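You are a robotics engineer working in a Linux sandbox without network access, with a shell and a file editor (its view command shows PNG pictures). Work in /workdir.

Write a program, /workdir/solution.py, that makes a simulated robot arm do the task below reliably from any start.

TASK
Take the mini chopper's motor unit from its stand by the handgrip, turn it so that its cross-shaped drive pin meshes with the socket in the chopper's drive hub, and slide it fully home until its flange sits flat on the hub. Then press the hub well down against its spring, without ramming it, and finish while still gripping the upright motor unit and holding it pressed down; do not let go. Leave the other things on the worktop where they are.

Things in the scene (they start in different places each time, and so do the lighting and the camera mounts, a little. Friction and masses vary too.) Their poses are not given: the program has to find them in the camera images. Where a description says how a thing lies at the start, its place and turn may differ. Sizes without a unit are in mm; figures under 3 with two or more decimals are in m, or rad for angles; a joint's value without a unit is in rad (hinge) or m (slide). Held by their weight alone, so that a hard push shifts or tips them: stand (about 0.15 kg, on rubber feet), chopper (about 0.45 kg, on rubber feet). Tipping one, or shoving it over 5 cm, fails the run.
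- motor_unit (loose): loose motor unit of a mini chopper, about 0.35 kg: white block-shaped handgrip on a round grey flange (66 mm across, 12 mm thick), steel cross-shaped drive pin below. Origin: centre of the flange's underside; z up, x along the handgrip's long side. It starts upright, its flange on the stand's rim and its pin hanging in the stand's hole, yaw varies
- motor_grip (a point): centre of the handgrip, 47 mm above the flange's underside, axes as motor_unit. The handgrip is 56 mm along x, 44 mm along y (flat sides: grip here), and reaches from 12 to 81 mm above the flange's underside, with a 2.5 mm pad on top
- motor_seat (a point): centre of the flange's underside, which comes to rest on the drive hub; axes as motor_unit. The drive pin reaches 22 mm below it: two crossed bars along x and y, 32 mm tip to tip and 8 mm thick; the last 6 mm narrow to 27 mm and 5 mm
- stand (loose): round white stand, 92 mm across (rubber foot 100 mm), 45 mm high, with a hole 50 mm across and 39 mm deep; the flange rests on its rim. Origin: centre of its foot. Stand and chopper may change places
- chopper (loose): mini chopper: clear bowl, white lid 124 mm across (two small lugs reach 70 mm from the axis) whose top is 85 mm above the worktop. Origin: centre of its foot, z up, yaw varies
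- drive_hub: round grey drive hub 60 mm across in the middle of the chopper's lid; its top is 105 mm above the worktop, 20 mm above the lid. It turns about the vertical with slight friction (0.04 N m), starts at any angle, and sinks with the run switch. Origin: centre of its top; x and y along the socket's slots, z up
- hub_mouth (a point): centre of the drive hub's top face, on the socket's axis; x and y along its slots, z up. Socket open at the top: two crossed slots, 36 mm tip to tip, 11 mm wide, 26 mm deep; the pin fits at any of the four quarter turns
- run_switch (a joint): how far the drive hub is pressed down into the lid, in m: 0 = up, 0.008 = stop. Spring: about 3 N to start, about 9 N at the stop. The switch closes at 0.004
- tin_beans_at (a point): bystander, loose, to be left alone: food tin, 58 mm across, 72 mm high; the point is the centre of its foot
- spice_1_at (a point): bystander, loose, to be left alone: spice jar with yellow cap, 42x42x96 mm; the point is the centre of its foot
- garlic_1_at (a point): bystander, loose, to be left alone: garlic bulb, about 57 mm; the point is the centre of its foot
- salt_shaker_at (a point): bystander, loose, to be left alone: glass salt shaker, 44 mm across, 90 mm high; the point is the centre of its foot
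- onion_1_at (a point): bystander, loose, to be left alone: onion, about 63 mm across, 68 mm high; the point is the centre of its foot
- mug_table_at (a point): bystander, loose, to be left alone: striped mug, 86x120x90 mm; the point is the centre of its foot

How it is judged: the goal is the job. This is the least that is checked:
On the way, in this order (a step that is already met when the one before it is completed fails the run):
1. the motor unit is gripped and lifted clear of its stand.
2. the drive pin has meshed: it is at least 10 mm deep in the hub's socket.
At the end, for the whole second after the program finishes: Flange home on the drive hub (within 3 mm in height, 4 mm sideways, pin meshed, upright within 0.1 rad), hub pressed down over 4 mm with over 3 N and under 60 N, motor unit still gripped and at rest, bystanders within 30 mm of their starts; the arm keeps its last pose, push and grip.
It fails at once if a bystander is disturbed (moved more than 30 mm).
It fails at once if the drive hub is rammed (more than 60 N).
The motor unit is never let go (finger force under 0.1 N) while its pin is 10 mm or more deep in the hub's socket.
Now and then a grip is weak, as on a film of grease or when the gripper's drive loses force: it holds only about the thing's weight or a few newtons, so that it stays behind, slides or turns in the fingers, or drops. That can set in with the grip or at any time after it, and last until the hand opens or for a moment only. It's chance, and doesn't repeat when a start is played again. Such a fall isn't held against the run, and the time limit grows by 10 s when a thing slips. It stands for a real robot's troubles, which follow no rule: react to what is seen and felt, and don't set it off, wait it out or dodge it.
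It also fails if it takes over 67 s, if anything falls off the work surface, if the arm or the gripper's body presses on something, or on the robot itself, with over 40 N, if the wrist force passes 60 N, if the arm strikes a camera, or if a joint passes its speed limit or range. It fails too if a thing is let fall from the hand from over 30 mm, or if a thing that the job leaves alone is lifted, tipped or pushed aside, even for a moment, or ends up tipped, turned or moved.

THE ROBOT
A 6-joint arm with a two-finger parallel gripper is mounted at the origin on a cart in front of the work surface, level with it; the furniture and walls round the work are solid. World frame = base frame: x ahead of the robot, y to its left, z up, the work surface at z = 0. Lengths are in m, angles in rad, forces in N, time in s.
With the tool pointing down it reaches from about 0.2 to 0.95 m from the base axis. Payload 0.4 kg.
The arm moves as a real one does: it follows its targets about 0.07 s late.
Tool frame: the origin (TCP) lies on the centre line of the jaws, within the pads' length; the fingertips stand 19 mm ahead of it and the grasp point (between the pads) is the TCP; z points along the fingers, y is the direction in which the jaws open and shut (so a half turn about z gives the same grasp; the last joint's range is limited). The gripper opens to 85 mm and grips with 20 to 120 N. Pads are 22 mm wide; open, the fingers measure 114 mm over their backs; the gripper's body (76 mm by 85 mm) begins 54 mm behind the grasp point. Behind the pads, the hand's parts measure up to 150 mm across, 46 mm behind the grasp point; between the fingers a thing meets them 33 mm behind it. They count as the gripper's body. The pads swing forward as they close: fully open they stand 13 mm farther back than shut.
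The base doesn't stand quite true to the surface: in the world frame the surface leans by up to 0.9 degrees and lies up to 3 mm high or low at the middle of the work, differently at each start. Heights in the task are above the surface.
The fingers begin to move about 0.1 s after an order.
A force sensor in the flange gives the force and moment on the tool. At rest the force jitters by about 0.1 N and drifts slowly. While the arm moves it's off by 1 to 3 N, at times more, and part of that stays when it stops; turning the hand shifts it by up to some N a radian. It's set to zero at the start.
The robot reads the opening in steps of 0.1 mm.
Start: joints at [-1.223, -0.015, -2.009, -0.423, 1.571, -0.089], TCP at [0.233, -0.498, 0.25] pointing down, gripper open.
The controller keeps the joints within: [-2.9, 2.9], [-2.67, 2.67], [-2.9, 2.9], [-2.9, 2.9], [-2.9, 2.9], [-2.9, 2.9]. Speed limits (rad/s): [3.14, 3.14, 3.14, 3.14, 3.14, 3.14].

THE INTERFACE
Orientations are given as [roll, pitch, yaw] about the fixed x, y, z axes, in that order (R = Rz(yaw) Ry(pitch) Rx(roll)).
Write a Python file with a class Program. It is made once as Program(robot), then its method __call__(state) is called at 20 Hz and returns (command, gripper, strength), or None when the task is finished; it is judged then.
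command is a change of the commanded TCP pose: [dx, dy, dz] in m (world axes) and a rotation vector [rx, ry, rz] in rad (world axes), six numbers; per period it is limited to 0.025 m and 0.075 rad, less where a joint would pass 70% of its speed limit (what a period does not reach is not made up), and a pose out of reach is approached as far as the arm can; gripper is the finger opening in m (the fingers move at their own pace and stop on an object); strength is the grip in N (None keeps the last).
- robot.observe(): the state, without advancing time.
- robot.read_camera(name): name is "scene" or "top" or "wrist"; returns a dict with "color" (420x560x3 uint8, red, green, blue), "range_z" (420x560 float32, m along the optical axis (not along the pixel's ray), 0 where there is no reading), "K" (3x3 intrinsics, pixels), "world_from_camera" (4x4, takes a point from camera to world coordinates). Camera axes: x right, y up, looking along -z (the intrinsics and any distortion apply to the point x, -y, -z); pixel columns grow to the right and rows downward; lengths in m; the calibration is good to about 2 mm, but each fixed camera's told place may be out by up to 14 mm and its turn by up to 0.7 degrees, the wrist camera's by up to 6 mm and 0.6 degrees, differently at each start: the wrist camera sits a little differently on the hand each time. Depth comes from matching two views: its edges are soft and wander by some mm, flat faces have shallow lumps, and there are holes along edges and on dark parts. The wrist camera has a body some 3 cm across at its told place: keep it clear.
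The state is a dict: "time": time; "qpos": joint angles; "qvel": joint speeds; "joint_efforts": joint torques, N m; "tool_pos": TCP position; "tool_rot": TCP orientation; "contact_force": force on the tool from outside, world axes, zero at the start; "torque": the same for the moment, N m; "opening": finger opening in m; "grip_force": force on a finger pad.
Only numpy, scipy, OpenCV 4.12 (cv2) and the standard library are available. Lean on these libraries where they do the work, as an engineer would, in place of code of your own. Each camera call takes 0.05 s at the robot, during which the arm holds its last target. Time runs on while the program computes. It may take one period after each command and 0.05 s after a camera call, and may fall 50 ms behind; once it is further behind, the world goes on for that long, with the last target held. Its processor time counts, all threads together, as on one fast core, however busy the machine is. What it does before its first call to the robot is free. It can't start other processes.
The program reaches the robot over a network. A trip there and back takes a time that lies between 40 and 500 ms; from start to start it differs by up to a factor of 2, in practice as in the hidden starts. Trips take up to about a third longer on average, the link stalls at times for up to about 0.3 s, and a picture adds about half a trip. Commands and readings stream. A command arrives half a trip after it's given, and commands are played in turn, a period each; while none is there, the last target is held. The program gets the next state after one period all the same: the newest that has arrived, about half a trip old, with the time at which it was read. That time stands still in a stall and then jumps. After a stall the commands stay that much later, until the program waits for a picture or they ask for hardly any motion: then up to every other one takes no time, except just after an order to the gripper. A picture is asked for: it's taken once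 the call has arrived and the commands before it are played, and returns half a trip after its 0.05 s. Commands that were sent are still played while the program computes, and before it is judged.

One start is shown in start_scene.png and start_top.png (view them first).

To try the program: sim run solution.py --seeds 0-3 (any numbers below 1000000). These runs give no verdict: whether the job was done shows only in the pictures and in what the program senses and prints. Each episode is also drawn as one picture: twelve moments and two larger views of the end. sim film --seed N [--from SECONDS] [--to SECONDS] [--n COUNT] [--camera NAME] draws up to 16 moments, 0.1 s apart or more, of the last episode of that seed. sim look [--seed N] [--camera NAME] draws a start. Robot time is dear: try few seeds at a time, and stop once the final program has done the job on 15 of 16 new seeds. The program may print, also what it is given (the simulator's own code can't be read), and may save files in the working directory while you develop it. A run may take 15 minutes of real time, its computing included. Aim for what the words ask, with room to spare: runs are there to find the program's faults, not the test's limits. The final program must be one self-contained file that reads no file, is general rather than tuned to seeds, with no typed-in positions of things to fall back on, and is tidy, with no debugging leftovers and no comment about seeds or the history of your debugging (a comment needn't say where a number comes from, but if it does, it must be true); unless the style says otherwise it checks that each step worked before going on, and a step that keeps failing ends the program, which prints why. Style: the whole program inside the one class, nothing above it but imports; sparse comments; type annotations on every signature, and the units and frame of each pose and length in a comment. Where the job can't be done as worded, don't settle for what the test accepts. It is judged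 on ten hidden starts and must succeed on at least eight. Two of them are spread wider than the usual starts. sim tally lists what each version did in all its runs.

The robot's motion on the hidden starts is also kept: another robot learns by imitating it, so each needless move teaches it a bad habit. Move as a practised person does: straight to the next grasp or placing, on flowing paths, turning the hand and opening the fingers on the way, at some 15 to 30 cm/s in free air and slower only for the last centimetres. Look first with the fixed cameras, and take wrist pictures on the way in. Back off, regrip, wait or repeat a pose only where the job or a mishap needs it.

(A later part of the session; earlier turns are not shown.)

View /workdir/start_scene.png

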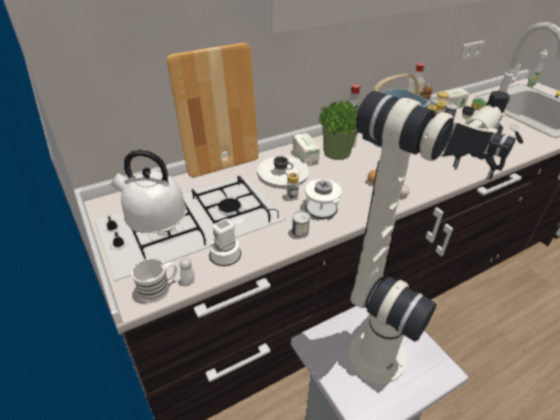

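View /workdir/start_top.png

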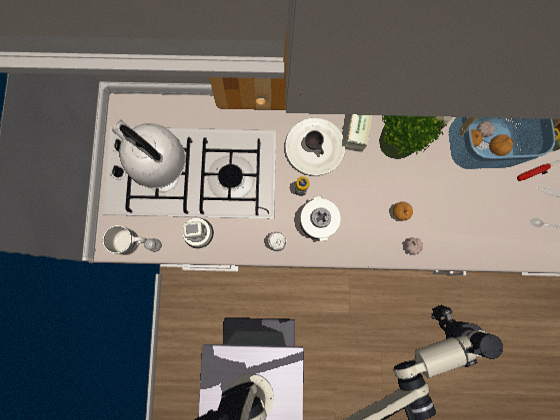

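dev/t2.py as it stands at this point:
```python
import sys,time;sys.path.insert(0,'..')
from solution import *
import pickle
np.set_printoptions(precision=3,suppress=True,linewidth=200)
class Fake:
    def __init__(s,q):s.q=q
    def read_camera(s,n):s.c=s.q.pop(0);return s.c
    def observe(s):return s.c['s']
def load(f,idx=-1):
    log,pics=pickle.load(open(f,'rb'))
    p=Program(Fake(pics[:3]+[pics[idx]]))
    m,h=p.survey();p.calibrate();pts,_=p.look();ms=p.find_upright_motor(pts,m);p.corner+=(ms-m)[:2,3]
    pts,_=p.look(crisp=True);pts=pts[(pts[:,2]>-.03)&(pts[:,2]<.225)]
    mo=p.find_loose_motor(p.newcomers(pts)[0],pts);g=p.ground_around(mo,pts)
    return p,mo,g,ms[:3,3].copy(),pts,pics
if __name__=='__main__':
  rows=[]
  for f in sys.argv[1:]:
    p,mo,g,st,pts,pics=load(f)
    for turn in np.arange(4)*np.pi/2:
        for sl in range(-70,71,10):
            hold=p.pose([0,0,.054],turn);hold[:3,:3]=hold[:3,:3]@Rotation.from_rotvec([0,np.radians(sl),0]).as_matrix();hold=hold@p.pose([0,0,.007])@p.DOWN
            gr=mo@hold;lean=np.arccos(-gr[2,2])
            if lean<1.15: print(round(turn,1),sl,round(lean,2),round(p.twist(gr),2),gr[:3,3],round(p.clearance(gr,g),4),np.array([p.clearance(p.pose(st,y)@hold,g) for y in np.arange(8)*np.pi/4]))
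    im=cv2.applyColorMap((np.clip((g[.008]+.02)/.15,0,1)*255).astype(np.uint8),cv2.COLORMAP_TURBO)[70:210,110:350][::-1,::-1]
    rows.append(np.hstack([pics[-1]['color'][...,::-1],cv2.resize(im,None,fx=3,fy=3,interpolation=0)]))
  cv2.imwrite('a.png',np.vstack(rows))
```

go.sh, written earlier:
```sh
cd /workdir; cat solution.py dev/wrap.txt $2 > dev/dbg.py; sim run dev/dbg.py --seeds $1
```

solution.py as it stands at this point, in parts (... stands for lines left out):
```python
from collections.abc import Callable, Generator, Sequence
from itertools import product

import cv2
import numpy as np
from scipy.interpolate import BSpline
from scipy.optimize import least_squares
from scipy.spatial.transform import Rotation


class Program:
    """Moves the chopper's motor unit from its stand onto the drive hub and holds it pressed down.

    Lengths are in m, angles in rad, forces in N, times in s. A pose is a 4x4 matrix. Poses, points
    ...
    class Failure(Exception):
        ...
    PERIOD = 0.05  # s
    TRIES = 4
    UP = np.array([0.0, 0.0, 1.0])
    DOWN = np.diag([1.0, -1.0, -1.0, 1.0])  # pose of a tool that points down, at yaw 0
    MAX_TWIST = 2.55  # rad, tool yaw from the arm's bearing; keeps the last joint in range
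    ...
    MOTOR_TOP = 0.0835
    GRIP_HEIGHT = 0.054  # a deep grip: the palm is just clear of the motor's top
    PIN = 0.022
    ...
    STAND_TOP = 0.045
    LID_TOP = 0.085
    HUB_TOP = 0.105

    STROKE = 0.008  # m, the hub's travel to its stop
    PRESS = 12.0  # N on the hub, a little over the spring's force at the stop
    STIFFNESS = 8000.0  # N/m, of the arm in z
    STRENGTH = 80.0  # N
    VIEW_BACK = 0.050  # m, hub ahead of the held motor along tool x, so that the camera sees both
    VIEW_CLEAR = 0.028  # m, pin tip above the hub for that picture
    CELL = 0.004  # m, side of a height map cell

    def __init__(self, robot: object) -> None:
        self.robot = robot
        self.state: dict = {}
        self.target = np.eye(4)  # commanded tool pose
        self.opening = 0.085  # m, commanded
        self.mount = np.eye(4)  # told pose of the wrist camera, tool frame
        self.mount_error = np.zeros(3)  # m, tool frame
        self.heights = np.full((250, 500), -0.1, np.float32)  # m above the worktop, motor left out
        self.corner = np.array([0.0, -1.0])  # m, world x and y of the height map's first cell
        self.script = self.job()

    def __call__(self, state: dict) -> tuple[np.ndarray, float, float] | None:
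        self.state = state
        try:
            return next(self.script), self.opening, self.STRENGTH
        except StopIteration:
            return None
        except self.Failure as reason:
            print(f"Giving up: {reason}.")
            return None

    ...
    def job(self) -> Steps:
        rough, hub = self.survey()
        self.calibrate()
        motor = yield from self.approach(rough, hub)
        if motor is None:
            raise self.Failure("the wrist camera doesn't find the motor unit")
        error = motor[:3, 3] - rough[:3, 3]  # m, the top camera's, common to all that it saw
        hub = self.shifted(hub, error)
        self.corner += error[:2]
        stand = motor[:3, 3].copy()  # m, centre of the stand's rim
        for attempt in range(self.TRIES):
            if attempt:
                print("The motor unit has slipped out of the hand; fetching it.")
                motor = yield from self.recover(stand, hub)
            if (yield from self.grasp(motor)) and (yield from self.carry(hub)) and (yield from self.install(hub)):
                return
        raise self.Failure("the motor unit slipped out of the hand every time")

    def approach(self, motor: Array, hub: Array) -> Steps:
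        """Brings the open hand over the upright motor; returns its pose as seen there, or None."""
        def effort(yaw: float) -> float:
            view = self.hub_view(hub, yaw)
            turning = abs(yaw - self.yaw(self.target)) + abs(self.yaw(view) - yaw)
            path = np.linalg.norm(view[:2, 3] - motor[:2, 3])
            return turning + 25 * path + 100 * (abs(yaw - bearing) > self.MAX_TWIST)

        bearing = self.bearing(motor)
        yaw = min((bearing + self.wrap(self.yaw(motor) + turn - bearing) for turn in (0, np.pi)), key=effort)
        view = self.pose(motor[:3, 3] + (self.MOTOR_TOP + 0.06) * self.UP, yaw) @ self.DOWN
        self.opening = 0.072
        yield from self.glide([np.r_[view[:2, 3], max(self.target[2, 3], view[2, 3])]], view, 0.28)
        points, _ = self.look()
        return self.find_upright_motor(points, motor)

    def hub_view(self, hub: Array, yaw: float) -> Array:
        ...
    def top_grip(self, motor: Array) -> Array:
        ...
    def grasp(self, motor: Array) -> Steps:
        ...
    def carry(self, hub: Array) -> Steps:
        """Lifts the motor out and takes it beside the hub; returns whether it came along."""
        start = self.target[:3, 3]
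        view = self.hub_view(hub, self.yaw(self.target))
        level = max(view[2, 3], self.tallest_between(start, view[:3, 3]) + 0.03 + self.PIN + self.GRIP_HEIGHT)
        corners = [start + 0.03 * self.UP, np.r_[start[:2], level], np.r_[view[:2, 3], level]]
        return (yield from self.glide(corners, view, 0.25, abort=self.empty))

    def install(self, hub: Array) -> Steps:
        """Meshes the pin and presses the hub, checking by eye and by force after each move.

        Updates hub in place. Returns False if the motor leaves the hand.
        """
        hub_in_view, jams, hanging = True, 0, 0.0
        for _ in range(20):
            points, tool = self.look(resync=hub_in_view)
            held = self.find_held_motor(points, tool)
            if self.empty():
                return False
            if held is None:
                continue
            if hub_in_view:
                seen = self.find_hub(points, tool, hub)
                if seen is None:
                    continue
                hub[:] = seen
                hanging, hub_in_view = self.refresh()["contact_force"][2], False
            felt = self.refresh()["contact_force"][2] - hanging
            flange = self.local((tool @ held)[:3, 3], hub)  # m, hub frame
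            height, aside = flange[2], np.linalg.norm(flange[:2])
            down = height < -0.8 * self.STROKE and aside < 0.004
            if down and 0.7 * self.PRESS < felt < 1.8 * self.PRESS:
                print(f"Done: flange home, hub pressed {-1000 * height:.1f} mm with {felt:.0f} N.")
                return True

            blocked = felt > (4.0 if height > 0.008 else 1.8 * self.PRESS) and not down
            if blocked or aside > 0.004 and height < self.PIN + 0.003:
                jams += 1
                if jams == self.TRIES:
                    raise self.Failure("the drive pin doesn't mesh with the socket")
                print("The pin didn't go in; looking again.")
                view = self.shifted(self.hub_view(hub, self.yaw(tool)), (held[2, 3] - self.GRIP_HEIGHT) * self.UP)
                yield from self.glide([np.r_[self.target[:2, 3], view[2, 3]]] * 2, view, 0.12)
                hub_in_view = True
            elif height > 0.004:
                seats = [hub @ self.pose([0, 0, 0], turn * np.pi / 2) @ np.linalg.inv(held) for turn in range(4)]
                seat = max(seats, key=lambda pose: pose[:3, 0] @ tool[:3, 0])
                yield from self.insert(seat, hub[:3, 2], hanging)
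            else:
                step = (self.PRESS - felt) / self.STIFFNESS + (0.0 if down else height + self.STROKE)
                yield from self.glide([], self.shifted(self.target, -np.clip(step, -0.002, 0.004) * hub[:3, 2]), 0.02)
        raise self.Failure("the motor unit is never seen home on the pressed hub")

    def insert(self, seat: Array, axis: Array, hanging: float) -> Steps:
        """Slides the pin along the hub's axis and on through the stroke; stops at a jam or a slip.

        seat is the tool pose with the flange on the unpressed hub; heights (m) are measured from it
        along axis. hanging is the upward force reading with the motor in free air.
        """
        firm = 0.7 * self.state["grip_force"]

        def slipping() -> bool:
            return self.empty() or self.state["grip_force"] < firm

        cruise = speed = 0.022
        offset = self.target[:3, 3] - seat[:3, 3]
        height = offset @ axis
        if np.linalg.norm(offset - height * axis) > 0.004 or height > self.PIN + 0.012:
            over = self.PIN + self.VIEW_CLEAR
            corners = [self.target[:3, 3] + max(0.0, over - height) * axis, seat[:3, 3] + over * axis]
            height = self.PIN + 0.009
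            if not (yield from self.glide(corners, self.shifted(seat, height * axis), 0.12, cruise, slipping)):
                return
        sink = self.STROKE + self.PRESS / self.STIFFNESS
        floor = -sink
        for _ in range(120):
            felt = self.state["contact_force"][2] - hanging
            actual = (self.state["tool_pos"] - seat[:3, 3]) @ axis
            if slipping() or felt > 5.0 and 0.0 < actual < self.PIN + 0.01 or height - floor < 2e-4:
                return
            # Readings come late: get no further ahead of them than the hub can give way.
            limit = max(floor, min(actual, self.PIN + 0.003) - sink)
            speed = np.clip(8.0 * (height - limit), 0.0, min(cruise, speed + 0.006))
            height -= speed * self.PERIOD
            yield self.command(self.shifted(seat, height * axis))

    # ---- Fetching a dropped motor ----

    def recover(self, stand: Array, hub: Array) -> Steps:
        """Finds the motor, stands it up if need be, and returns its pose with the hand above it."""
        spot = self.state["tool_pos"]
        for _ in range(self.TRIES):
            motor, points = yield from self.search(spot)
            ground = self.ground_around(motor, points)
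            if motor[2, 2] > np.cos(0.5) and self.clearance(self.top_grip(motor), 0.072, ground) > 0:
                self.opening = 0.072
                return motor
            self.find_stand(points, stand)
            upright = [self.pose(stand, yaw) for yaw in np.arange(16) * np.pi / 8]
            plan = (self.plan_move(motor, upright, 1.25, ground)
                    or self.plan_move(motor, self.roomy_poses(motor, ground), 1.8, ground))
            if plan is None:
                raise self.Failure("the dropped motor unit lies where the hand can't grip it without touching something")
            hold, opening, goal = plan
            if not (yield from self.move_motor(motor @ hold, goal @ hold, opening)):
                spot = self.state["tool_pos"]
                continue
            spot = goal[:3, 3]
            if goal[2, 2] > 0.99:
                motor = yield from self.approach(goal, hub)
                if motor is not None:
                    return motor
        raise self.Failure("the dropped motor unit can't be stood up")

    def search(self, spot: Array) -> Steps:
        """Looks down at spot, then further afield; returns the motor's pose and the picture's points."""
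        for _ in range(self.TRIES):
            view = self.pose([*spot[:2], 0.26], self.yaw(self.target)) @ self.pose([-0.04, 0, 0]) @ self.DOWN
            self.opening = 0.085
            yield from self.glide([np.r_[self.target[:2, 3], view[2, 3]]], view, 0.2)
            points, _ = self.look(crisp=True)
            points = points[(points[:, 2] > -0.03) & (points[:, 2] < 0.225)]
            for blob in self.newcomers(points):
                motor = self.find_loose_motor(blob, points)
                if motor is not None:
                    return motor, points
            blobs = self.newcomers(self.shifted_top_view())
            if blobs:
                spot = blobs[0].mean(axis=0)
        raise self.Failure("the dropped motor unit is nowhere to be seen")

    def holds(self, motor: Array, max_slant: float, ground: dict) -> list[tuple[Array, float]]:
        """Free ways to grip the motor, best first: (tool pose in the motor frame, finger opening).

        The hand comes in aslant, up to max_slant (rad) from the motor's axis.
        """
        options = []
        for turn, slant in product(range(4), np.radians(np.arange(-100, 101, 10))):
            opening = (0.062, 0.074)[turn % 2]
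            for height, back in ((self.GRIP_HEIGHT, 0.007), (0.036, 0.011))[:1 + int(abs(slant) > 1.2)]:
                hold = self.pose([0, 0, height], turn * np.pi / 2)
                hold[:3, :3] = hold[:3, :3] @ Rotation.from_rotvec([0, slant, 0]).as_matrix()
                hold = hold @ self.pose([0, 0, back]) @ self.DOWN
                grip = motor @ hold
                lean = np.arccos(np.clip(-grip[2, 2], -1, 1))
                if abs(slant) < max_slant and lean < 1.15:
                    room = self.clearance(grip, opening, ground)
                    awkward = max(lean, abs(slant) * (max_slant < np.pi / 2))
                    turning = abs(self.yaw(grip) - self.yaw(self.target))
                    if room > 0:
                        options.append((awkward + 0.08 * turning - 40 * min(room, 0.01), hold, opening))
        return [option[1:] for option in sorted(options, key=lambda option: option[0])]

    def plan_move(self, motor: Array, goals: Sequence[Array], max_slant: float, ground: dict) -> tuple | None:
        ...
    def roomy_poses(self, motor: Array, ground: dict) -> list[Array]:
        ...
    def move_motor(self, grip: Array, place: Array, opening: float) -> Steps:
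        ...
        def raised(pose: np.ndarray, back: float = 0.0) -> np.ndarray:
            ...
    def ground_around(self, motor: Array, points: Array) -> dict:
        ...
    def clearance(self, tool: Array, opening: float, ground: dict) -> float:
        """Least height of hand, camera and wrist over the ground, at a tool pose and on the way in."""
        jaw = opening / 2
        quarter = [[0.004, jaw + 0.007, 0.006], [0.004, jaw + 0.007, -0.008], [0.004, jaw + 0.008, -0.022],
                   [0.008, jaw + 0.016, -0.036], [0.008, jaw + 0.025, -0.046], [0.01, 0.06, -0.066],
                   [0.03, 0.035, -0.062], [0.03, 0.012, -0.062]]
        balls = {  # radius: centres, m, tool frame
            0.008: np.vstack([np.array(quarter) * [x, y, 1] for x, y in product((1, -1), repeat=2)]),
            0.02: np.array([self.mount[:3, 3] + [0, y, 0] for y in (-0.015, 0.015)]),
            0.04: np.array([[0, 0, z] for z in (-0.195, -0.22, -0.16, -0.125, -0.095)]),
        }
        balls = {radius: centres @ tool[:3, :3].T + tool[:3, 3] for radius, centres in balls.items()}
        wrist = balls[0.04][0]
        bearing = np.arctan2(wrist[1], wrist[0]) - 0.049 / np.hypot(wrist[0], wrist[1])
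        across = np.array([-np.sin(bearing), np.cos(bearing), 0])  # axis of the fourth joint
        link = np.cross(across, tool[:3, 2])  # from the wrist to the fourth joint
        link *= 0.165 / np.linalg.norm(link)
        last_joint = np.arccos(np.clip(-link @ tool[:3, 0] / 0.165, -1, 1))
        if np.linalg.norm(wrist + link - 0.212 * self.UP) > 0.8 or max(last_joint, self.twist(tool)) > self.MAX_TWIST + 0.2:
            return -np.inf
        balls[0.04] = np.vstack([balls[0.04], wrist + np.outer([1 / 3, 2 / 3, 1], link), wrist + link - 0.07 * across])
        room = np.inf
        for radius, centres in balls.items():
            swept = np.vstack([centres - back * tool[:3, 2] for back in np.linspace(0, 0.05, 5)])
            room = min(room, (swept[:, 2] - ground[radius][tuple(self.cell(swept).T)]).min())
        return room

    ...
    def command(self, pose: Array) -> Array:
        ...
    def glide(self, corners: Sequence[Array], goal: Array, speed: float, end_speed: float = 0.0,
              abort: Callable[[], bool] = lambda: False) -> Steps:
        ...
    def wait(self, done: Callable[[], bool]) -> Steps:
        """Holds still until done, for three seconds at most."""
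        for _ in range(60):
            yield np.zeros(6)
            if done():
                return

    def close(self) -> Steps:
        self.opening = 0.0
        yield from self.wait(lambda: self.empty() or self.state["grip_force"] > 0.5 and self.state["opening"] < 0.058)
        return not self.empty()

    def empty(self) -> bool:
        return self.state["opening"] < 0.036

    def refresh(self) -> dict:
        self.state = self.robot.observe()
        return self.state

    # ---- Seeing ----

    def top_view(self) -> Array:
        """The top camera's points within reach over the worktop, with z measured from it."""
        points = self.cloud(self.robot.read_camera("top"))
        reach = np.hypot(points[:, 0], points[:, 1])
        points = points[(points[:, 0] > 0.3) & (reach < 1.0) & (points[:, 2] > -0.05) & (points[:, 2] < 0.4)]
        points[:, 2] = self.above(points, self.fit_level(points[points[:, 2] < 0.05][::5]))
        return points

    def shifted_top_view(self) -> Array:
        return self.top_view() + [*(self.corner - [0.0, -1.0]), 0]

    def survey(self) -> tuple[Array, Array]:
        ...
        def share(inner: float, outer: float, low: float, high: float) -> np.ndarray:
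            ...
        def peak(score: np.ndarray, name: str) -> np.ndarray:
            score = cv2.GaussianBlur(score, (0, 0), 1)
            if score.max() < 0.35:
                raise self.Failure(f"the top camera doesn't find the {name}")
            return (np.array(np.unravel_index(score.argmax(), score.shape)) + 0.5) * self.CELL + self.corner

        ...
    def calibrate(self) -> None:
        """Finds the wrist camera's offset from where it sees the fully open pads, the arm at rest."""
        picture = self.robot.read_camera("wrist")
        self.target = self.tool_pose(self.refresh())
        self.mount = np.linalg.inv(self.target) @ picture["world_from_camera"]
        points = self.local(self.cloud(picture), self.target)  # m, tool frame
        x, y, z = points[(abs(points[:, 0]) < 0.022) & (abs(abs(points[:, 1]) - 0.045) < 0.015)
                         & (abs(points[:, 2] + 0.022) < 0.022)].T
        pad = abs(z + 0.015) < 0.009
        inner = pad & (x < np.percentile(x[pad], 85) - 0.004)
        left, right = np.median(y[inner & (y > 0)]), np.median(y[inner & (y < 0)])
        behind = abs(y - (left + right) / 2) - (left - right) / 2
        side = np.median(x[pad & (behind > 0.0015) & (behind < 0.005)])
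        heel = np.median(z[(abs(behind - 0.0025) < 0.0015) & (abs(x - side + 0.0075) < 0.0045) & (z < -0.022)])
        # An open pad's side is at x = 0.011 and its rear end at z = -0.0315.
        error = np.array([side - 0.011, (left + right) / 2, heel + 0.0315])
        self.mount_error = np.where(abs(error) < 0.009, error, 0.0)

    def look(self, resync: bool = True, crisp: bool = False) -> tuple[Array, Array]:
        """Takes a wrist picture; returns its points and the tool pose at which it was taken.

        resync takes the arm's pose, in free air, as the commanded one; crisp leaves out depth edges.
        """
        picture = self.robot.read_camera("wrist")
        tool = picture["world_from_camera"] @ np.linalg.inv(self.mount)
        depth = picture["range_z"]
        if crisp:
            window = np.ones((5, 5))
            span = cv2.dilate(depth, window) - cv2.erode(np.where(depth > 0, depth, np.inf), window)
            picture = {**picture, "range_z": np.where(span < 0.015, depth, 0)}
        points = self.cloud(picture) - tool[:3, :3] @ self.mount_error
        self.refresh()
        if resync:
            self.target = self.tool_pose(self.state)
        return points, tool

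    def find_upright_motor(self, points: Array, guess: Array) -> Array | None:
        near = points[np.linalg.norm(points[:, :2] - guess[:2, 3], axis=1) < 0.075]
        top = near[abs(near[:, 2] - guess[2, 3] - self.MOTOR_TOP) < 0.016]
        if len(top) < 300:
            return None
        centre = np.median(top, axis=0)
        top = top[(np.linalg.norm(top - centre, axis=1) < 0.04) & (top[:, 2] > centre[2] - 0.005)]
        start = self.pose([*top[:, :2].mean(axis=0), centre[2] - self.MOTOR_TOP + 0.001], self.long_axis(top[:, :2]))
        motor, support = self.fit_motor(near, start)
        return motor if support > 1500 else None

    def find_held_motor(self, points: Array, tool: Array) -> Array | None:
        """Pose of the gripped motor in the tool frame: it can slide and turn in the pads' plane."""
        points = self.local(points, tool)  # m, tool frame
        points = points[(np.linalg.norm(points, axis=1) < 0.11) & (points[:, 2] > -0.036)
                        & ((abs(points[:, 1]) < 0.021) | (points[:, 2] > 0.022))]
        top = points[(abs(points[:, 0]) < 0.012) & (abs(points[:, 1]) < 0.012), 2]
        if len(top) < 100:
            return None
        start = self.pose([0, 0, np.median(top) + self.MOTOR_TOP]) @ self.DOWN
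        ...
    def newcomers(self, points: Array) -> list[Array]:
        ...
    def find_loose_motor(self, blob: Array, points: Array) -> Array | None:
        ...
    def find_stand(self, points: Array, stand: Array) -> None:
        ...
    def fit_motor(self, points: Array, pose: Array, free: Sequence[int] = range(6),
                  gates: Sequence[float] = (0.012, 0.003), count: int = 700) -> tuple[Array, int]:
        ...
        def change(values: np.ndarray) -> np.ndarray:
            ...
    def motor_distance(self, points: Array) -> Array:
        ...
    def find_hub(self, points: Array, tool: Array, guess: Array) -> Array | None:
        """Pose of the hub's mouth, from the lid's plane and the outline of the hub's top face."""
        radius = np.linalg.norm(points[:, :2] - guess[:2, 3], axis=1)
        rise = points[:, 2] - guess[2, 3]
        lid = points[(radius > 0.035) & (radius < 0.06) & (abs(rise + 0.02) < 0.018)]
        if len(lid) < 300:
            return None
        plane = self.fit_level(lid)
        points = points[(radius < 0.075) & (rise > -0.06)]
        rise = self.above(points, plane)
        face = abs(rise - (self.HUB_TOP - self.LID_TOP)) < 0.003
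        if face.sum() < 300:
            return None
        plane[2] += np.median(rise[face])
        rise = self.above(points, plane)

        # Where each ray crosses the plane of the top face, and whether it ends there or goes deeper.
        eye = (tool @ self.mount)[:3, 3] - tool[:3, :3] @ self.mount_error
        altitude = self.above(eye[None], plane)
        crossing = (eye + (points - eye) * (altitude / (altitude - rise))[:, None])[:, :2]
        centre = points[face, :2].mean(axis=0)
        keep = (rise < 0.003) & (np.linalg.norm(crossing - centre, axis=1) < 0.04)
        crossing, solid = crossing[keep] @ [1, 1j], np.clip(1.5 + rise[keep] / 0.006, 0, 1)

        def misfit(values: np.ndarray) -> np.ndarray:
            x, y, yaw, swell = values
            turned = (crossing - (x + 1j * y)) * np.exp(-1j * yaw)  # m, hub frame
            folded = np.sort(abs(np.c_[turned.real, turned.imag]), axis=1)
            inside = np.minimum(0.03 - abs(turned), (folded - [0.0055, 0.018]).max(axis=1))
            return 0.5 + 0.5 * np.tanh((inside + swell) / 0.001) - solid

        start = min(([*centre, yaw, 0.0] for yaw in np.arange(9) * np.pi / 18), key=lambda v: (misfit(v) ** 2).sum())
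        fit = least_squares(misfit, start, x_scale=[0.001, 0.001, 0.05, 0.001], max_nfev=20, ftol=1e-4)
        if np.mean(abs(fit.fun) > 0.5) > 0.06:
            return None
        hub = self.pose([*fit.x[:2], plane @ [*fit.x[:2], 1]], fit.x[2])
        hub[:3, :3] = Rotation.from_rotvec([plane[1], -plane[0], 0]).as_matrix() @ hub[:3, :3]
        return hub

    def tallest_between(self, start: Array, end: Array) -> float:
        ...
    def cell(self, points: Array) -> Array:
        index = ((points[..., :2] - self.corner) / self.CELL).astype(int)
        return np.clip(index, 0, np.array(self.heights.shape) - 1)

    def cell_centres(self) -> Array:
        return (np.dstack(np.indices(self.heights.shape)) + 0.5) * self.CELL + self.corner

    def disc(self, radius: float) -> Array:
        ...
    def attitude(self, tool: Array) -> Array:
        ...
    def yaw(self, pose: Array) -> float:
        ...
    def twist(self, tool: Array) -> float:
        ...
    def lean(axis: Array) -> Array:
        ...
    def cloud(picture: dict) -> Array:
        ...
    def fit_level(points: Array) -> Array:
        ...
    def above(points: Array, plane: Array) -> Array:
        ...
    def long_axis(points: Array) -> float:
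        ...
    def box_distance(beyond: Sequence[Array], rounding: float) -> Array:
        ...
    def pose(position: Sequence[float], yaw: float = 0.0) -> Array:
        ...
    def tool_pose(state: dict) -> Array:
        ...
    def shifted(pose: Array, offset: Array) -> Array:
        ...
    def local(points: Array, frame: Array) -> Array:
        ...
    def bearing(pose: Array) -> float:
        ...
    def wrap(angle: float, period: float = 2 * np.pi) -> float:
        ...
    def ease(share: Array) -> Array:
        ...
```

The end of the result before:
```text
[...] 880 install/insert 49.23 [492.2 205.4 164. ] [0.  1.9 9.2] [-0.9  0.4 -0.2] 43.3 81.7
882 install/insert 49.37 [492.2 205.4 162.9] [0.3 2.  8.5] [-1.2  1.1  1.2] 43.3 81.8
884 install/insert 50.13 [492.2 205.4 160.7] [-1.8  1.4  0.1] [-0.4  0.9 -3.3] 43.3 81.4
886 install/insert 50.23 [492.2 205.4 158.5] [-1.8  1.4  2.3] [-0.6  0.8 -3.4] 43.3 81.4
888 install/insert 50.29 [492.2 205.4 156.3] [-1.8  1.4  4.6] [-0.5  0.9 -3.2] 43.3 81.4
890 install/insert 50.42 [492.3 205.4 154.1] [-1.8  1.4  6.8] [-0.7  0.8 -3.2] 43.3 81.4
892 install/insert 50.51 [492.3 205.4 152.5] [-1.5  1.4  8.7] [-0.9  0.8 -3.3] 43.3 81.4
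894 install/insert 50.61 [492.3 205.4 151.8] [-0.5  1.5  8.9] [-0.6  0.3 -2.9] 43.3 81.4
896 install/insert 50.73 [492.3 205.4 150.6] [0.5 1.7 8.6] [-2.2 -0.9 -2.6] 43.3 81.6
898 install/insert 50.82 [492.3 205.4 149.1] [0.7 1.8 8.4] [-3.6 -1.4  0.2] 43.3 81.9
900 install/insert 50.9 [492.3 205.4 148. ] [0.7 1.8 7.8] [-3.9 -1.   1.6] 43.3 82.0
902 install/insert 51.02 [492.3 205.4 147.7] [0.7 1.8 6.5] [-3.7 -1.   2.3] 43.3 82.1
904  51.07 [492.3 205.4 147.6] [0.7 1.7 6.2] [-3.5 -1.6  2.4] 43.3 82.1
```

```bash
cd /workdir/dev; cat > t4.py <<'E'
from t2 import *
import glob
np.set_printoptions(precision=2,suppress=True,linewidth=200)
for f in sorted(glob.glob('../data/r*.pkl')):
    log,pics=pickle.load(open(f,'rb'))
    p=Program(Fake(list(pics)));m,h=p.survey();p.calibrate()
    pts=p.local(p.cloud(pics[1]),p.target)-p.mount_error
    q=pts[(abs(pts[:,0])<.008)&(abs(abs(pts[:,1])-.0427)<.002)&(pts[:,2]>-.029)&(pts[:,2]<.0)]
    A=np.c_[q[:,1]>0,q[:,1]<0,q[:,2],q[:,0],q[:,2]*np.sign(q[:,1]),q[:,0]*np.sign(q[:,1])].astype(float)
    r=least_squares(lambda x:(A@x-q[:,1])*1000,[.0427,-.0427,0,0,0,0],loss='cauchy',f_scale=.3).x
    # truth from worktop normals at several yaws
    rows=[];rhs=[];yaws=[]
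    for c in pics[1:]:
        if c['name']!='wrist':continue
        T=c['world_from_camera']@np.linalg.inv(p.mount);P=p.cloud(c);P=P[(abs(P[:,2])<.02)&(P[:,0]>.41)&((P[:,0]<.53)|(P[:,1]<-.06))&(P[:,0]<.68)&(P[:,1]<.48)]
        pl=p.fit_level(P);n=np.array([-pl[0],-pl[1]])
        rows.append(np.c_[np.eye(2),T[:2,:2]]);rhs.append(n);yaws.append(p.yaw(T))
    x,res,*_=np.linalg.lstsq(np.vstack(rows),np.concatenate(rhs),rcond=None)
    # up direction appears tilted by x[2:] in tool axes; tool z appears tilted by -x[2:]
    print(f[-12:],'pad dy/dz %.2f dy/dx %.2f'%tuple(np.degrees(r[2:4])),len(q),'| planes dx/dz,dy/dz',-np.degrees(x[2:]),'res',np.degrees(np.sqrt(res/len(rhs)/2)),'yawspan %.1f'%np.ptp(yaws),'lean',np.degrees(x[:2]))
    # true tracking error
    off=pics[1]['s']['tool_pos']-np.array([.2326,-.498,.25]);out=[]
    for c in pics[2:]:
        i=c['i']
        if i>=len(log) or c['name']!='wrist':continue
        out.append(np.round((c['s']['tool_pos']-log[i-1][1][:3,3])*1000,1))
    print('     jumps',*out[:4])
E
python3 t4.py
```

```text
21695743.pkl pad dy/dz 0.05 dy/dx -0.15 1762 | planes dx/dz,dy/dz [-0.26 -0.39] res [0.04] yawspan 1.7 lean [-0.85 -0.35]
     jumps [ 0.1 -1.2  3.8] [-0.8 -1.3 -0.5] [ 1.9 -0.1  2.3]
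21695836.pkl pad dy/dz 0.17 dy/dx -0.16 1641 | planes dx/dz,dy/dz [ 0.13 -0.12] res [0.02] yawspan 0.8 lean [ 0.77 -0.47]
     jumps [ 2.  -2.4  4. ] [-0.4  1.8 -0.7] [ 1.5 -0.2  2. ]
21695920.pkl pad dy/dz 0.83 dy/dx 0.42 1512 | planes dx/dz,dy/dz [0.21 0.28] res [0.03] yawspan 1.1 lean [-0.13 -1.06]
     jumps [-0.7 -1.7  3.6] [-0.3  0.3 -1.7] [ 1.2 -1.6  2.2] [ 1.9 -1.9  3.5]
21718039.pkl pad dy/dz 0.01 dy/dx -0.37 1771 | planes dx/dz,dy/dz [-0.54 -0.75] res [] yawspan 0.7 lean [ 0.02 -0.22]
     jumps [-0.7 -1.1  4.2]
21773412.pkl pad dy/dz 0.04 dy/dx -0.37 1770 | planes dx/dz,dy/dz [-0.15 -0.35] res [0.04] yawspan 1.9 lean [-0.57  0.26]
     jumps [-0.5 -1.6  2.3] [-0.7 -0.1 -1.5]
21774092.pkl pad dy/dz 1.16 dy/dx 0.32 1458 | planes dx/dz,dy/dz [-0.3   0.33] res [0.03] yawspan 1.2 lean [-0.33  0.27]
     jumps [ 0.6 -3.2  3.5] [-0.3  1.2 -0.7]
21774109.pkl pad dy/dz -0.28 dy/dx -0.67 1522 | planes dx/dz,dy/dz [-0.26 -0.48] res [0.01] yawspan 1.2 lean [ 0.59 -0.26]
     jumps [1.4 0.1 4.2] [-0.  -1.6 -0.7] [1.4 1.  0.3]
21818755.pkl pad dy/dz -0.27 dy/dx -0.57 1550 | planes dx/dz,dy/dz [-0.07 -0.27] res [0.08] yawspan 2.4 lean [ 0.64 -0.54]
     jumps [1.4 0.1 4.2] [ 1.3 -0.8 -0.3] [-1.  -0.4 -0. ] [ 0.6 -0.4  0.6]
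21818873.pkl pad dy/dz 0.94 dy/dx 0.29 1384 | planes dx/dz,dy/dz [-0.29  0.32] res [0.04] yawspan 1.2 lean [-0.35  0.28]
     jumps [ 0.6 -3.4  3.5] [-0.8  1.2 -0.9] [-0.2  0.  -0.2] [ 0.4 -0.3  0.3]
21822059.pkl pad dy/dz -0.01 dy/dx -0.46 1698 | planes dx/dz,dy/dz [-0.07 -0.24] res [0.08] yawspan 3.1 lean [-0.42  0.19]
     jumps [-0.5 -1.5  2.3] [-0.2 -0.1 -1.4] [-0.4 -0.5 -0.1] [-0.   0.2  0.2]
21823466.pkl pad dy/dz 0.68 dy/dx -0.44 1846 | planes dx/dz,dy/dz [0.29 0.33] res [0.06] yawspan 3.4 lean [ 0.55 -0.47]
     jumps [ 1.4 -0.2  3.2] [-0.1 -1.5 -0.7] [1.1 1.3 0. ] [-1.  -0.8  0.3]
21832380.pkl pad dy/dz 0.01 dy/dx 0.01 1705 | planes dx/dz,dy/dz [ 0.29 -0.18] res [0.04] yawspan 0.9 lean [-0.39 -0.09]
     jumps [-0.6 -2.   2. ] [-1.   1.2 -1.7] [0.5 0.3 1.2] [ 0.1 -0.2 -0.9]
```

```bash
cd /workdir/dev; cat > t5.py <<'E'
from t2 import *
import glob
from scipy.spatial import cKDTree
np.set_printoptions(precision=2,suppress=True,linewidth=200)
for f in sorted(glob.glob('../data/r*.pkl')):
    log,pics=pickle.load(open(f,'rb'))
    p=Program(Fake(list(pics)));m,h=p.survey();p.calibrate()
    pts=p.local(p.cloud(pics[1]),p.target)-p.mount_error
    t=time.time()
    q=pts[(abs(pts[:,0])<.03)&(abs(pts[:,1])>.035)&(abs(pts[:,1])<.08)&(pts[:,2]<0)&(pts[:,2]>-.07)]
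    L=q[q[:,1]>0];Rr=q[q[:,1]<0];L=L[::len(L)//800+1];tree=cKDTree(Rr)
    x=np.zeros(3)
    def mir(x):
        n=np.array([-x[2],1,-x[1]]);n/=np.linalg.norm(n);return L-2*np.outer(L@n-x[0],n)
    for it in range(3):
        d,i=tree.query(mir(x),16);nb=Rr[i];c=nb.mean(1);e=nb-c[:,None];N=np.linalg.eigh(e.transpose(0,2,1)@e)[1][:,:,0];ok=d[:,-1]<.002
        x=least_squares(lambda x:(((mir(x)-c)*N).sum(1)*1000)[ok],x,loss='cauchy',f_scale=.3,x_scale=[1,20,20]).x
    out=[]
    off=np.zeros(3);J={c['i']:c['s']['tool_pos']-log[c['i']-1][1][:3,3] for c in pics[2:] if c['i']<len(log) and c['name']=='wrist'}
    eg=None;ei=[]
    for i,(s,T,w,o) in enumerate(log):
        if i in J and ('press' not in w and not ei): off=off+J[i]
        if w.startswith('grasp/close') and s['grip_force']==0 and s['opening']>.05: eg=s['tool_pos']-T[:3,3]+off
        if w=='install/insert' and 'insert' in log[i-12][2] and log[i-12][2]=='install/insert' and len(ei)<4: ei.append(s['tool_pos']-T[:3,3]+off)
    print(f[-12:],'mirror',x[0]*1000//.01*.01,np.degrees(x[1:]),ok.sum(),round(time.time()-t,2),'| grip err',eg*1000,'ins err',np.mean(ei,0)[:2]*1000 if ei else '', 'nominal',(np.array([.2326,-.498,.25])-pics[1]['s']['tool_pos'])*1000)
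E
python3 t5.py
```

```text
21695743.pkl mirror -0.07 [-0.14 -0.09] 452 0.09 | grip err [-0.82 -2.56  2.43] ins err [-0.19 -2.32] nominal [-0.77 -2.17  2.27]
21695836.pkl mirror -0.09 [-0.06 -0.21] 412 0.06 | grip err [ 2.33 -1.6   2.82] ins err [ 2.24 -1.24] nominal [ 2.01 -0.99  2.28]
21695920.pkl mirror -0.03 [0.21 0.18] 523 0.07 | grip err [-0.74 -2.58  2.46] ins err [ 0.04 -1.87] nominal [-0.72 -2.15  2.27]
21718039.pkl mirror -0.09 [-0.26 -0.21] 546 0.05 | grip err [-0.49 -2.77  3.5 ] ins err  nominal [-0.54 -2.02  3.25]
21773412.pkl mirror -0.07 [-0.12  0.11] 423 0.09 | grip err [-1.29 -1.68  0.52] ins err  nominal [-1.15 -0.93  0.34]
21774092.pkl mirror 0.03 [ 0.36 -0.03] 573 0.08 | grip err [ 0.03 -2.19  2.65] ins err  nominal [-0.15 -1.88  2.26]
21774109.pkl mirror -0.1 [-0.15 -0.17] 446 0.09 | grip err [ 1.73 -1.46  3.52] ins err  nominal [ 1.64 -1.05  3.24]
21818755.pkl mirror -0.11 [-0.17 -0.2 ] 468 0.1 | grip err [ 1.76 -1.33  3.73] ins err [ 1.86 -1.58] nominal [ 1.64 -1.04  3.24]
21818873.pkl mirror 0.07 [ 0.39 -0.01] 533 0.08 | grip err [ 0.29 -2.26  3.1 ] ins err  nominal [-0.15 -1.88  2.26]
21822059.pkl mirror -0.16 [-0.15  0.05] 428 0.09 | grip err [-1.09 -1.3   0.74] ins err [-0.8  -1.92] nominal [-1.15 -0.94  0.34]
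21823466.pkl mirror -0.05 [0.22 0.03] 523 0.06 | grip err [ 1.89 -1.37  2.94] ins err [ 1.63 -2.42] nominal [ 1.61 -1.13  2.27]
21832380.pkl mirror -0.09 [-0.16 -0.02] 530 0.07 | grip err [-1.05 -1.58  0.6 ] ins err  nominal [-1.15 -0.93  0.34]
```

```bash
cd /workdir; cat > dev/ed2.py <<'E'
s=open('solution.py').read()
def rep(a,b):
    global s
    assert s.count(a)==1,(s.count(a),a)
    s=s.replace(a,b)
def span(a,b,new):
    global s
    i=s.index(a);j=s.index(b,i);s=s[:i]+new+s[j:]
rep("from scipy.spatial.transform","from scipy.spatial import KDTree\nfrom scipy.spatial.transform")
rep("        self.mount_error = np.zeros(3)  # m, tool frame\n","        self.camera = np.eye(4)  # its calibrated pose, tool frame\n        self.last_hold = np.zeros(3)  # m, where the tool last had something in its fingers\n")
rep("        self.state = state\n        try:","        self.state = state\n        if state[\"grip_force\"] > 0.5 and not self.empty():\n            self.last_hold = state[\"tool_pos\"]\n        try:")
rep("    VIEW_BACK =","    OPEN = 0.066  # m, fingers ready for the flat sides; their backs stay over the stand's foot\n    VIEW_BACK =")
rep("m, side of a height map cell\n","m, side of a height map cell\n    MAP_CORNER = np.array([0.0, -1.0])  # m, x and y of the height map's first cell\n")
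rep("        self.corner = np.array([0.0, -1.0])  # m, world x and y of the height map's first cell\n","        self.top_error = np.zeros(3)  # m, from where the top camera sees things to where they are\n")
span("        error = motor[:3, 3] - rough","        stand = motor",'''        self.top_error = motor[:3, 3] - rough[:3, 3]
        hub = self.shifted(hub, self.top_error)
''')
rep('''            return turning + 25 * path + 100 * (abs(yaw - bearing) > self.MAX_TWIST)
''','''            camera = (self.pose(motor[:3, 3] + self.GRIP_HEIGHT * self.UP, yaw) @ self.DOWN @ self.camera)[:3, 3]
            crowded = self.tallest_between(camera, camera) > camera[2] - 0.03
            return turning + 25 * path + 20 * crowded + 100 * (abs(yaw - bearing) > self.MAX_TWIST)
''')
rep("        self.opening = 0.072\n        yield from self.glide([np","        self.opening = self.OPEN\n        yield from self.glide([np")
rep('''        return self.find_upright_motor(points, motor)
''','''        motor = self.find_upright_motor(points, motor)
        self.resync(self.refresh())
        return motor
''')
rep('''self.clearance(self.top_grip(motor), 0.072, ground) > 0:
                self.opening = 0.072''','''self.clearance(self.top_grip(motor), self.OPEN, ground) > 0:
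                self.opening = self.OPEN''')
span("    def install(","    # ---- Fetching",'''    def install(self, hub: Array) -> Steps:
        """Meshes the pin and presses the hub, checking by eye and by force after each move.

        Updates hub in place. Returns False if the motor leaves the hand.
        """
        hub_in_view, jams, hanging = True, 0, 0.0
        for _ in range(24):
            points, tool = self.look()
            held = self.find_held_motor(points, tool)
            if self.empty():
                return False
            if held is None:
                continue
            if hub_in_view:
                seen = self.find_hub(points, tool, hub)
                if seen is None:
                    continue
                hub[:] = seen
                hanging, hub_in_view = self.refresh()["contact_force"][2], False
                if np.linalg.norm(self.state["tool_pos"] - self.target[:3, 3]) > 0.004:
                    self.resync(self.state)
            felt = self.refresh()["contact_force"][2] - hanging
            flange = self.local((tool @ held)[:3, 3], hub)  # m, hub frame
            height, aside = flange[2], np.linalg.norm(flange[:2])
            down = height < -0.8 * self.STROKE and aside < 0.004
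            if down and 0.7 * self.PRESS < felt < 1.8 * self.PRESS:
                print(f"Done: flange home, hub pressed {-1000 * height:.1f} mm with {felt:.0f} N.")
                return True

            seats = [hub @ self.pose([0, 0, 0], turn * np.pi / 2) @ np.linalg.inv(held) for turn in range(4)]
            seat = max(seats, key=lambda pose: pose[:3, 0] @ tool[:3, 0])
            caught = height > 0.006 and felt > 3.5
            if caught and aside < 0.004 and (yield from self.stir(hanging, felt)):
                hub[:2, 3] += self.target[:2, 3] - seat[:2, 3] - height * hub[:2, 2]
            elif caught or not down and felt > 1.8 * self.PRESS or aside > 0.004 and height < self.PIN + 0.003:
                jams += 1
                if jams == self.TRIES:
                    raise self.Failure("the drive pin doesn't mesh with the socket")
                print("The pin didn't go in; looking again.")
                view = self.shifted(self.hub_view(hub, self.yaw(tool)), (held[2, 3] - self.GRIP_HEIGHT) * self.UP)
                yield from self.glide([np.r_[self.target[:2, 3], view[2, 3]]] * 2, view, 0.12)
                hub_in_view = True
            elif height > 0.004:
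                yield from self.insert(seat, hub[:3, 2], hanging)
            else:
                step = (self.PRESS - felt) / self.STIFFNESS + (0.0 if down else height + self.STROKE)
                yield from self.glide([], self.shifted(self.target, -np.clip(step, -0.002, 0.004) * hub[:3, 2]), 0.02)
        raise self.Failure("the motor unit is never seen home on the pressed hub")

    def insert(self, seat: Array, axis: Array, hanging: float) -> Steps:
        """Slides the pin along the hub's axis and on through the stroke; stops at a jam or a slip.

        seat is the tool pose with the flange on the unpressed hub; heights (m) are measured from it
        along axis. hanging is the upward force reading with the motor in free air.
        """
        def split(position: np.ndarray) -> tuple[float, np.ndarray]:
            along = (position - seat[:3, 3]) @ axis
            return along, position - seat[:3, 3] - along * axis

        def slipping() -> bool:
            return self.empty() or self.state["grip_force"] < firm

        firm = 0.7 * self.state["grip_force"]
        cruise = speed = 0.022  # m/s
        height, trim = split(self.target[:3, 3])
        if np.linalg.norm(trim) > 0.004 or height > self.PIN + 0.012:
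            over = self.PIN + self.VIEW_CLEAR
            corners = [self.target[:3, 3] + max(0.0, over - height) * axis, seat[:3, 3] + over * axis]
            height, trim = self.PIN + 0.010, np.zeros(3)
            if not (yield from self.glide(corners, self.shifted(seat, height * axis), 0.12, cruise, slipping)):
                return
        sink = self.STROKE + self.PRESS / self.STIFFNESS
        sent = [(height, trim)]
        for _ in range(120):
            felt = self.state["contact_force"][2] - hanging
            actual, aside = split(self.state["tool_pos"])
            if slipping() or felt > 5.0 and 0.0 < actual < self.PIN + 0.01 or height + sink < 2e-4:
                return
            if self.PIN - 0.008 < actual < self.PIN + 0.007 and felt < 2.5:
                trim_then = min(sent, key=lambda entry: abs(entry[0] - actual))[1]
                trim = trim + 0.35 * (np.clip(trim_then - aside, -0.002, 0.002) - trim)
            # Readings come late: get no further ahead of them than the hub can give way.
            limit = np.clip(actual, 0.0, self.PIN + 0.003) - sink
            speed = np.clip(10.0 * (height - limit), 0.0, min(cruise, speed + 0.006))
            height -= speed * self.PERIOD
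            sent.append((height, trim))
            yield self.command(self.shifted(seat, height * axis + trim))

    def stir(self, hanging: float, felt: float) -> Steps:
        """Circles a pin that has caught on the socket's edge; stays where it drops in, if it does."""
        print("The pin has caught; feeling for the socket.")
        centre = self.target
        for step in range(1, 71):
            if self.state["contact_force"][2] - hanging < 0.4 * felt:
                found = self.shifted(centre, np.r_[self.state["tool_pos"][:2] - centre[:2, 3], 0])
                yield from self.glide([], found, 0.02)
                return not self.empty()
            radius, angle = 0.003 * min(1.0, step / 40), step * np.pi / 12
            yield self.command(self.shifted(centre, radius * np.array([np.cos(angle), np.sin(angle), 0])))
        return False

''')
rep('''        spot = self.state["tool_pos"]
        for _ in range(self.TRIES):
            motor, points''','''        spot = self.last_hold
        for _ in range(self.TRIES):
            motor, points''')
rep('''                spot = self.state["tool_pos"]
                continue''','''                spot = self.last_hold
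                continue''')
span("                if motor is not None:\n                    return motor, points","    def holds(",'''                if motor is not None:
                    self.resync(self.refresh())
                    return motor, points
            blobs = self.newcomers(self.top_view())
            if not blobs or np.linalg.norm(blobs[0].mean(axis=0)[:2] - spot[:2]) < 0.03:
                break
            spot = blobs[0].mean(axis=0)
        raise self.Failure("the dropped motor unit isn't found lying or standing on the worktop")

''')
span("    def close(","    def empty(",'''    def close(self) -> Steps:
        """Closes the fingers; returns whether they have met the handgrip."""
        self.opening = 0.0
        free = self.state
        for _ in range(60):
            yield np.zeros(6)
            if self.state["grip_force"] < 0.5 and self.state["opening"] > 0.03:
                free = self.state
            elif self.state["opening"] < 0.058:
                break
        if free["opening"] < 0.062:
            self.resync(free)
        return not self.empty()

''')
rep('''    def refresh(self)''','''    def resync(self, state: dict) -> None:
        """Takes the pose that the arm has settled in, free of contact, as the commanded one."""
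        self.target = self.tool_pose(state)

    def refresh(self)''')
rep('''        return points

    def shifted_top_view(self) -> Array:
        return self.top_view() + [*(self.corner - [0.0, -1.0]), 0]
''','''        return points + [*self.top_error[:2], 0]
''')
rep("* self.CELL + self.corner\n\n        motor","* self.CELL + self.MAP_CORNER\n\n        motor")
rep("((points[..., :2] - self.corner) /","((points[..., :2] - self.top_error[:2] - self.MAP_CORNER) /")
rep("* self.CELL + self.corner\n","* self.CELL + self.MAP_CORNER + self.top_error[:2]\n")
rep("        self.target = self.tool_pose(self.refresh())\n","        self.resync(self.refresh())\n")
rep('"""Finds the wrist camera\'s offset from where it sees the fully open pads, the arm at rest."""','"""Finds the wrist camera\'s true pose from how it sees the fully open hand, the arm at rest."""')
span("        self.mount_error = np.where","    def find_upright_motor",'''        error = np.where(abs(error) < 0.009, error, 0.0)
        turn = self.pose([0, 0, 0])
        turn[:3, :3] = Rotation.from_rotvec([self.hand_roll(points - error), 0, 0]).as_matrix()
        self.camera = self.pose([0, 0, -0.015]) @ turn @ self.pose([0, 0, 0.015] - error) @ self.mount

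    @staticmethod
    def hand_roll(points: Array) -> float:
        """The turn about tool x that makes the fingers in points (m, tool frame) mirror images."""
        points = points[(abs(points[:, 0]) < 0.03) & (abs(abs(points[:, 1]) - 0.0575) < 0.0225)
                        & (abs(points[:, 2] + 0.035) < 0.035)]
        left, right = points[points[:, 1] > 0], points[points[:, 1] < 0]
        left, tree = left[::len(left) // 800 + 1], KDTree(right)

        def mirrored(plane: np.ndarray) -> np.ndarray:
            normal = np.array([-plane[2], 1, -plane[1]])
            return left - 2 * np.outer(left @ normal - plane[0], normal)

        plane = np.zeros(3)  # y = plane[0] + plane[1] z + plane[2] x
        for _ in range(3):
            distances, neighbours = tree.query(mirrored(plane), 16)
            centres = right[neighbours].mean(axis=1)
            spread = right[neighbours] - centres[:, None]
            normals = np.linalg.eigh(spread.transpose(0, 2, 1) @ spread)[1][:, :, 0] * (distances[:, -1:] < 0.002)
            plane = least_squares(lambda values: 1000 * ((mirrored(values) - centres) * normals).sum(axis=1),
                                  plane, loss="cauchy", f_scale=0.3, x_scale=[1, 20, 20], ftol=1e-4).x
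        return float(np.clip(plane[1], -0.01, 0.01))

    def look(self, crisp: bool = False) -> tuple[Array, Array]:
        """Takes a wrist picture; returns its points (crisp: without depth edges) and the tool's pose."""
        picture = self.robot.read_camera("wrist")
        self.refresh()
        tool = picture["world_from_camera"] @ np.linalg.inv(self.mount)
        depth = picture["range_z"]
        if crisp:
            window = np.ones((5, 5))
            span = cv2.dilate(depth, window) - cv2.erode(np.where(depth > 0, depth, np.inf), window)
            depth = np.where(span < 0.015, depth, 0)
        return self.cloud({**picture, "range_z": depth, "world_from_camera": tool @ self.camera}), tool

''')
rep("        eye = (tool @ self.mount)[:3, 3] - tool[:3, :3] @ self.mount_error\n","        eye = (tool @ self.camera)[:3, 3]\n")
rep("np.array([self.mount[:3, 3] + [0, y, 0]","np.array([self.camera[:3, 3] + [0, y, 0]")
open('solution.py','w').write(s)
E
python3 dev/ed2.py; cd dev; cat > t6.py <<'E'
from t2 import *
for f in ['21774092','21774109']:
    log,pics=pickle.load(open(f'../data/r{f}.pkl','rb'))
    p=Program(Fake(list(pics)));m,h=p.survey();p.calibrate()
    q=p.local(p.cloud({**pics[1],'world_from_camera':p.camera}),np.eye(4));print(np.degrees(p.hand_roll(q)),(p.camera-p.mount)[:3,3])
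E
python3 t6.py
cat > off.txt <<'E'

_P = Program
class Program(_P):
    GRIP_HEIGHT = 0.049
    def find_hub(s,*a):
        h=super().find_hub(*a); t=np.random.default_rng().uniform(0,6.28); h[:2,3]+=.0026*np.array([np.cos(t),np.sin(t)]); print('bias',t, s.yaw(h)); return h
E
bash go.sh 20-22 dev/off.txt
```

```text
0.1010913824587304 [ 0.005  0.    -0.002]
-0.06823790902831532 [ 0.004  0.004 -0.002]
seed 20: ran (14.28 s, 0.33 s of it while the program computed)
  peaks (forces smoothed over 0.04 s; joint_speed as a share of its limit): {'wrist_N': 9.01, 'joint_speed': 0.26}
  printed:
    t=8.6 held (array([ 1.3,  0. , 47.8]), np.float64(0.4)) grip 66.3
    bias 2.8525257741559114 0.5209373307113447
    t=11.4 held (array([ 1.3,  0. , 47.7]), np.float64(0.5)) grip 66.5
    t=12.8 held (array([ 1.3,  0. , 47.7]), np.float64(0.4)) grip 67.6
    Done: flange home, hub pressed 7.6 mm with 11 N.
    /workdir/data/r21874819.pkl
seed 21: ran (14.1 s, 0.38 s of it while the program computed)
  peaks (forces smoothed over 0.04 s; joint_speed as a share of its limit): {'wrist_N': 8.06, 'joint_speed': 0.22}
  printed:
    t=8.5 held (array([-0.3,  0. , 48.7]), np.float64(0.3)) grip 78.7
    bias 4.182610205651022 1.375430140733227
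    t=11.9 held (array([-0.4,  0. , 48.7]), np.float64(0.2)) grip 79.4
    t=12.7 held (array([-0.4,  0. , 48.7]), np.float64(0.3)) grip 79.5
    Done: flange home, hub pressed 8.0 mm with 9 N.
    /workdir/data/r21874798.pkl
seed 22: ran (12.47 s, 0.32 s of it while the program computed)
  peaks (forces smoothed over 0.04 s; joint_speed as a share of its limit): {'wrist_N': 10.87, 'joint_speed': 0.26}
  printed:
    t=7.7 held (array([-1.5,  0. , 47.7]), np.float64(0.6)) grip 67.1
    bias 4.281929447965826 0.49325712593050586
    t=11.0 held (array([-1.6,  0. , 47.7]), np.float64(0.6)) grip 68.4
    Done: flange home, hub pressed 8.1 mm with 14 N.
    /workdir/data/r21874080.pkl
seed 20 drawn, picture: /workdir/pics/film_26_20.png
seed 21 drawn, picture: /workdir/pics/film_26_21.png
seed 22 drawn, picture: /workdir/pics/film_26_22.png
3 run
```

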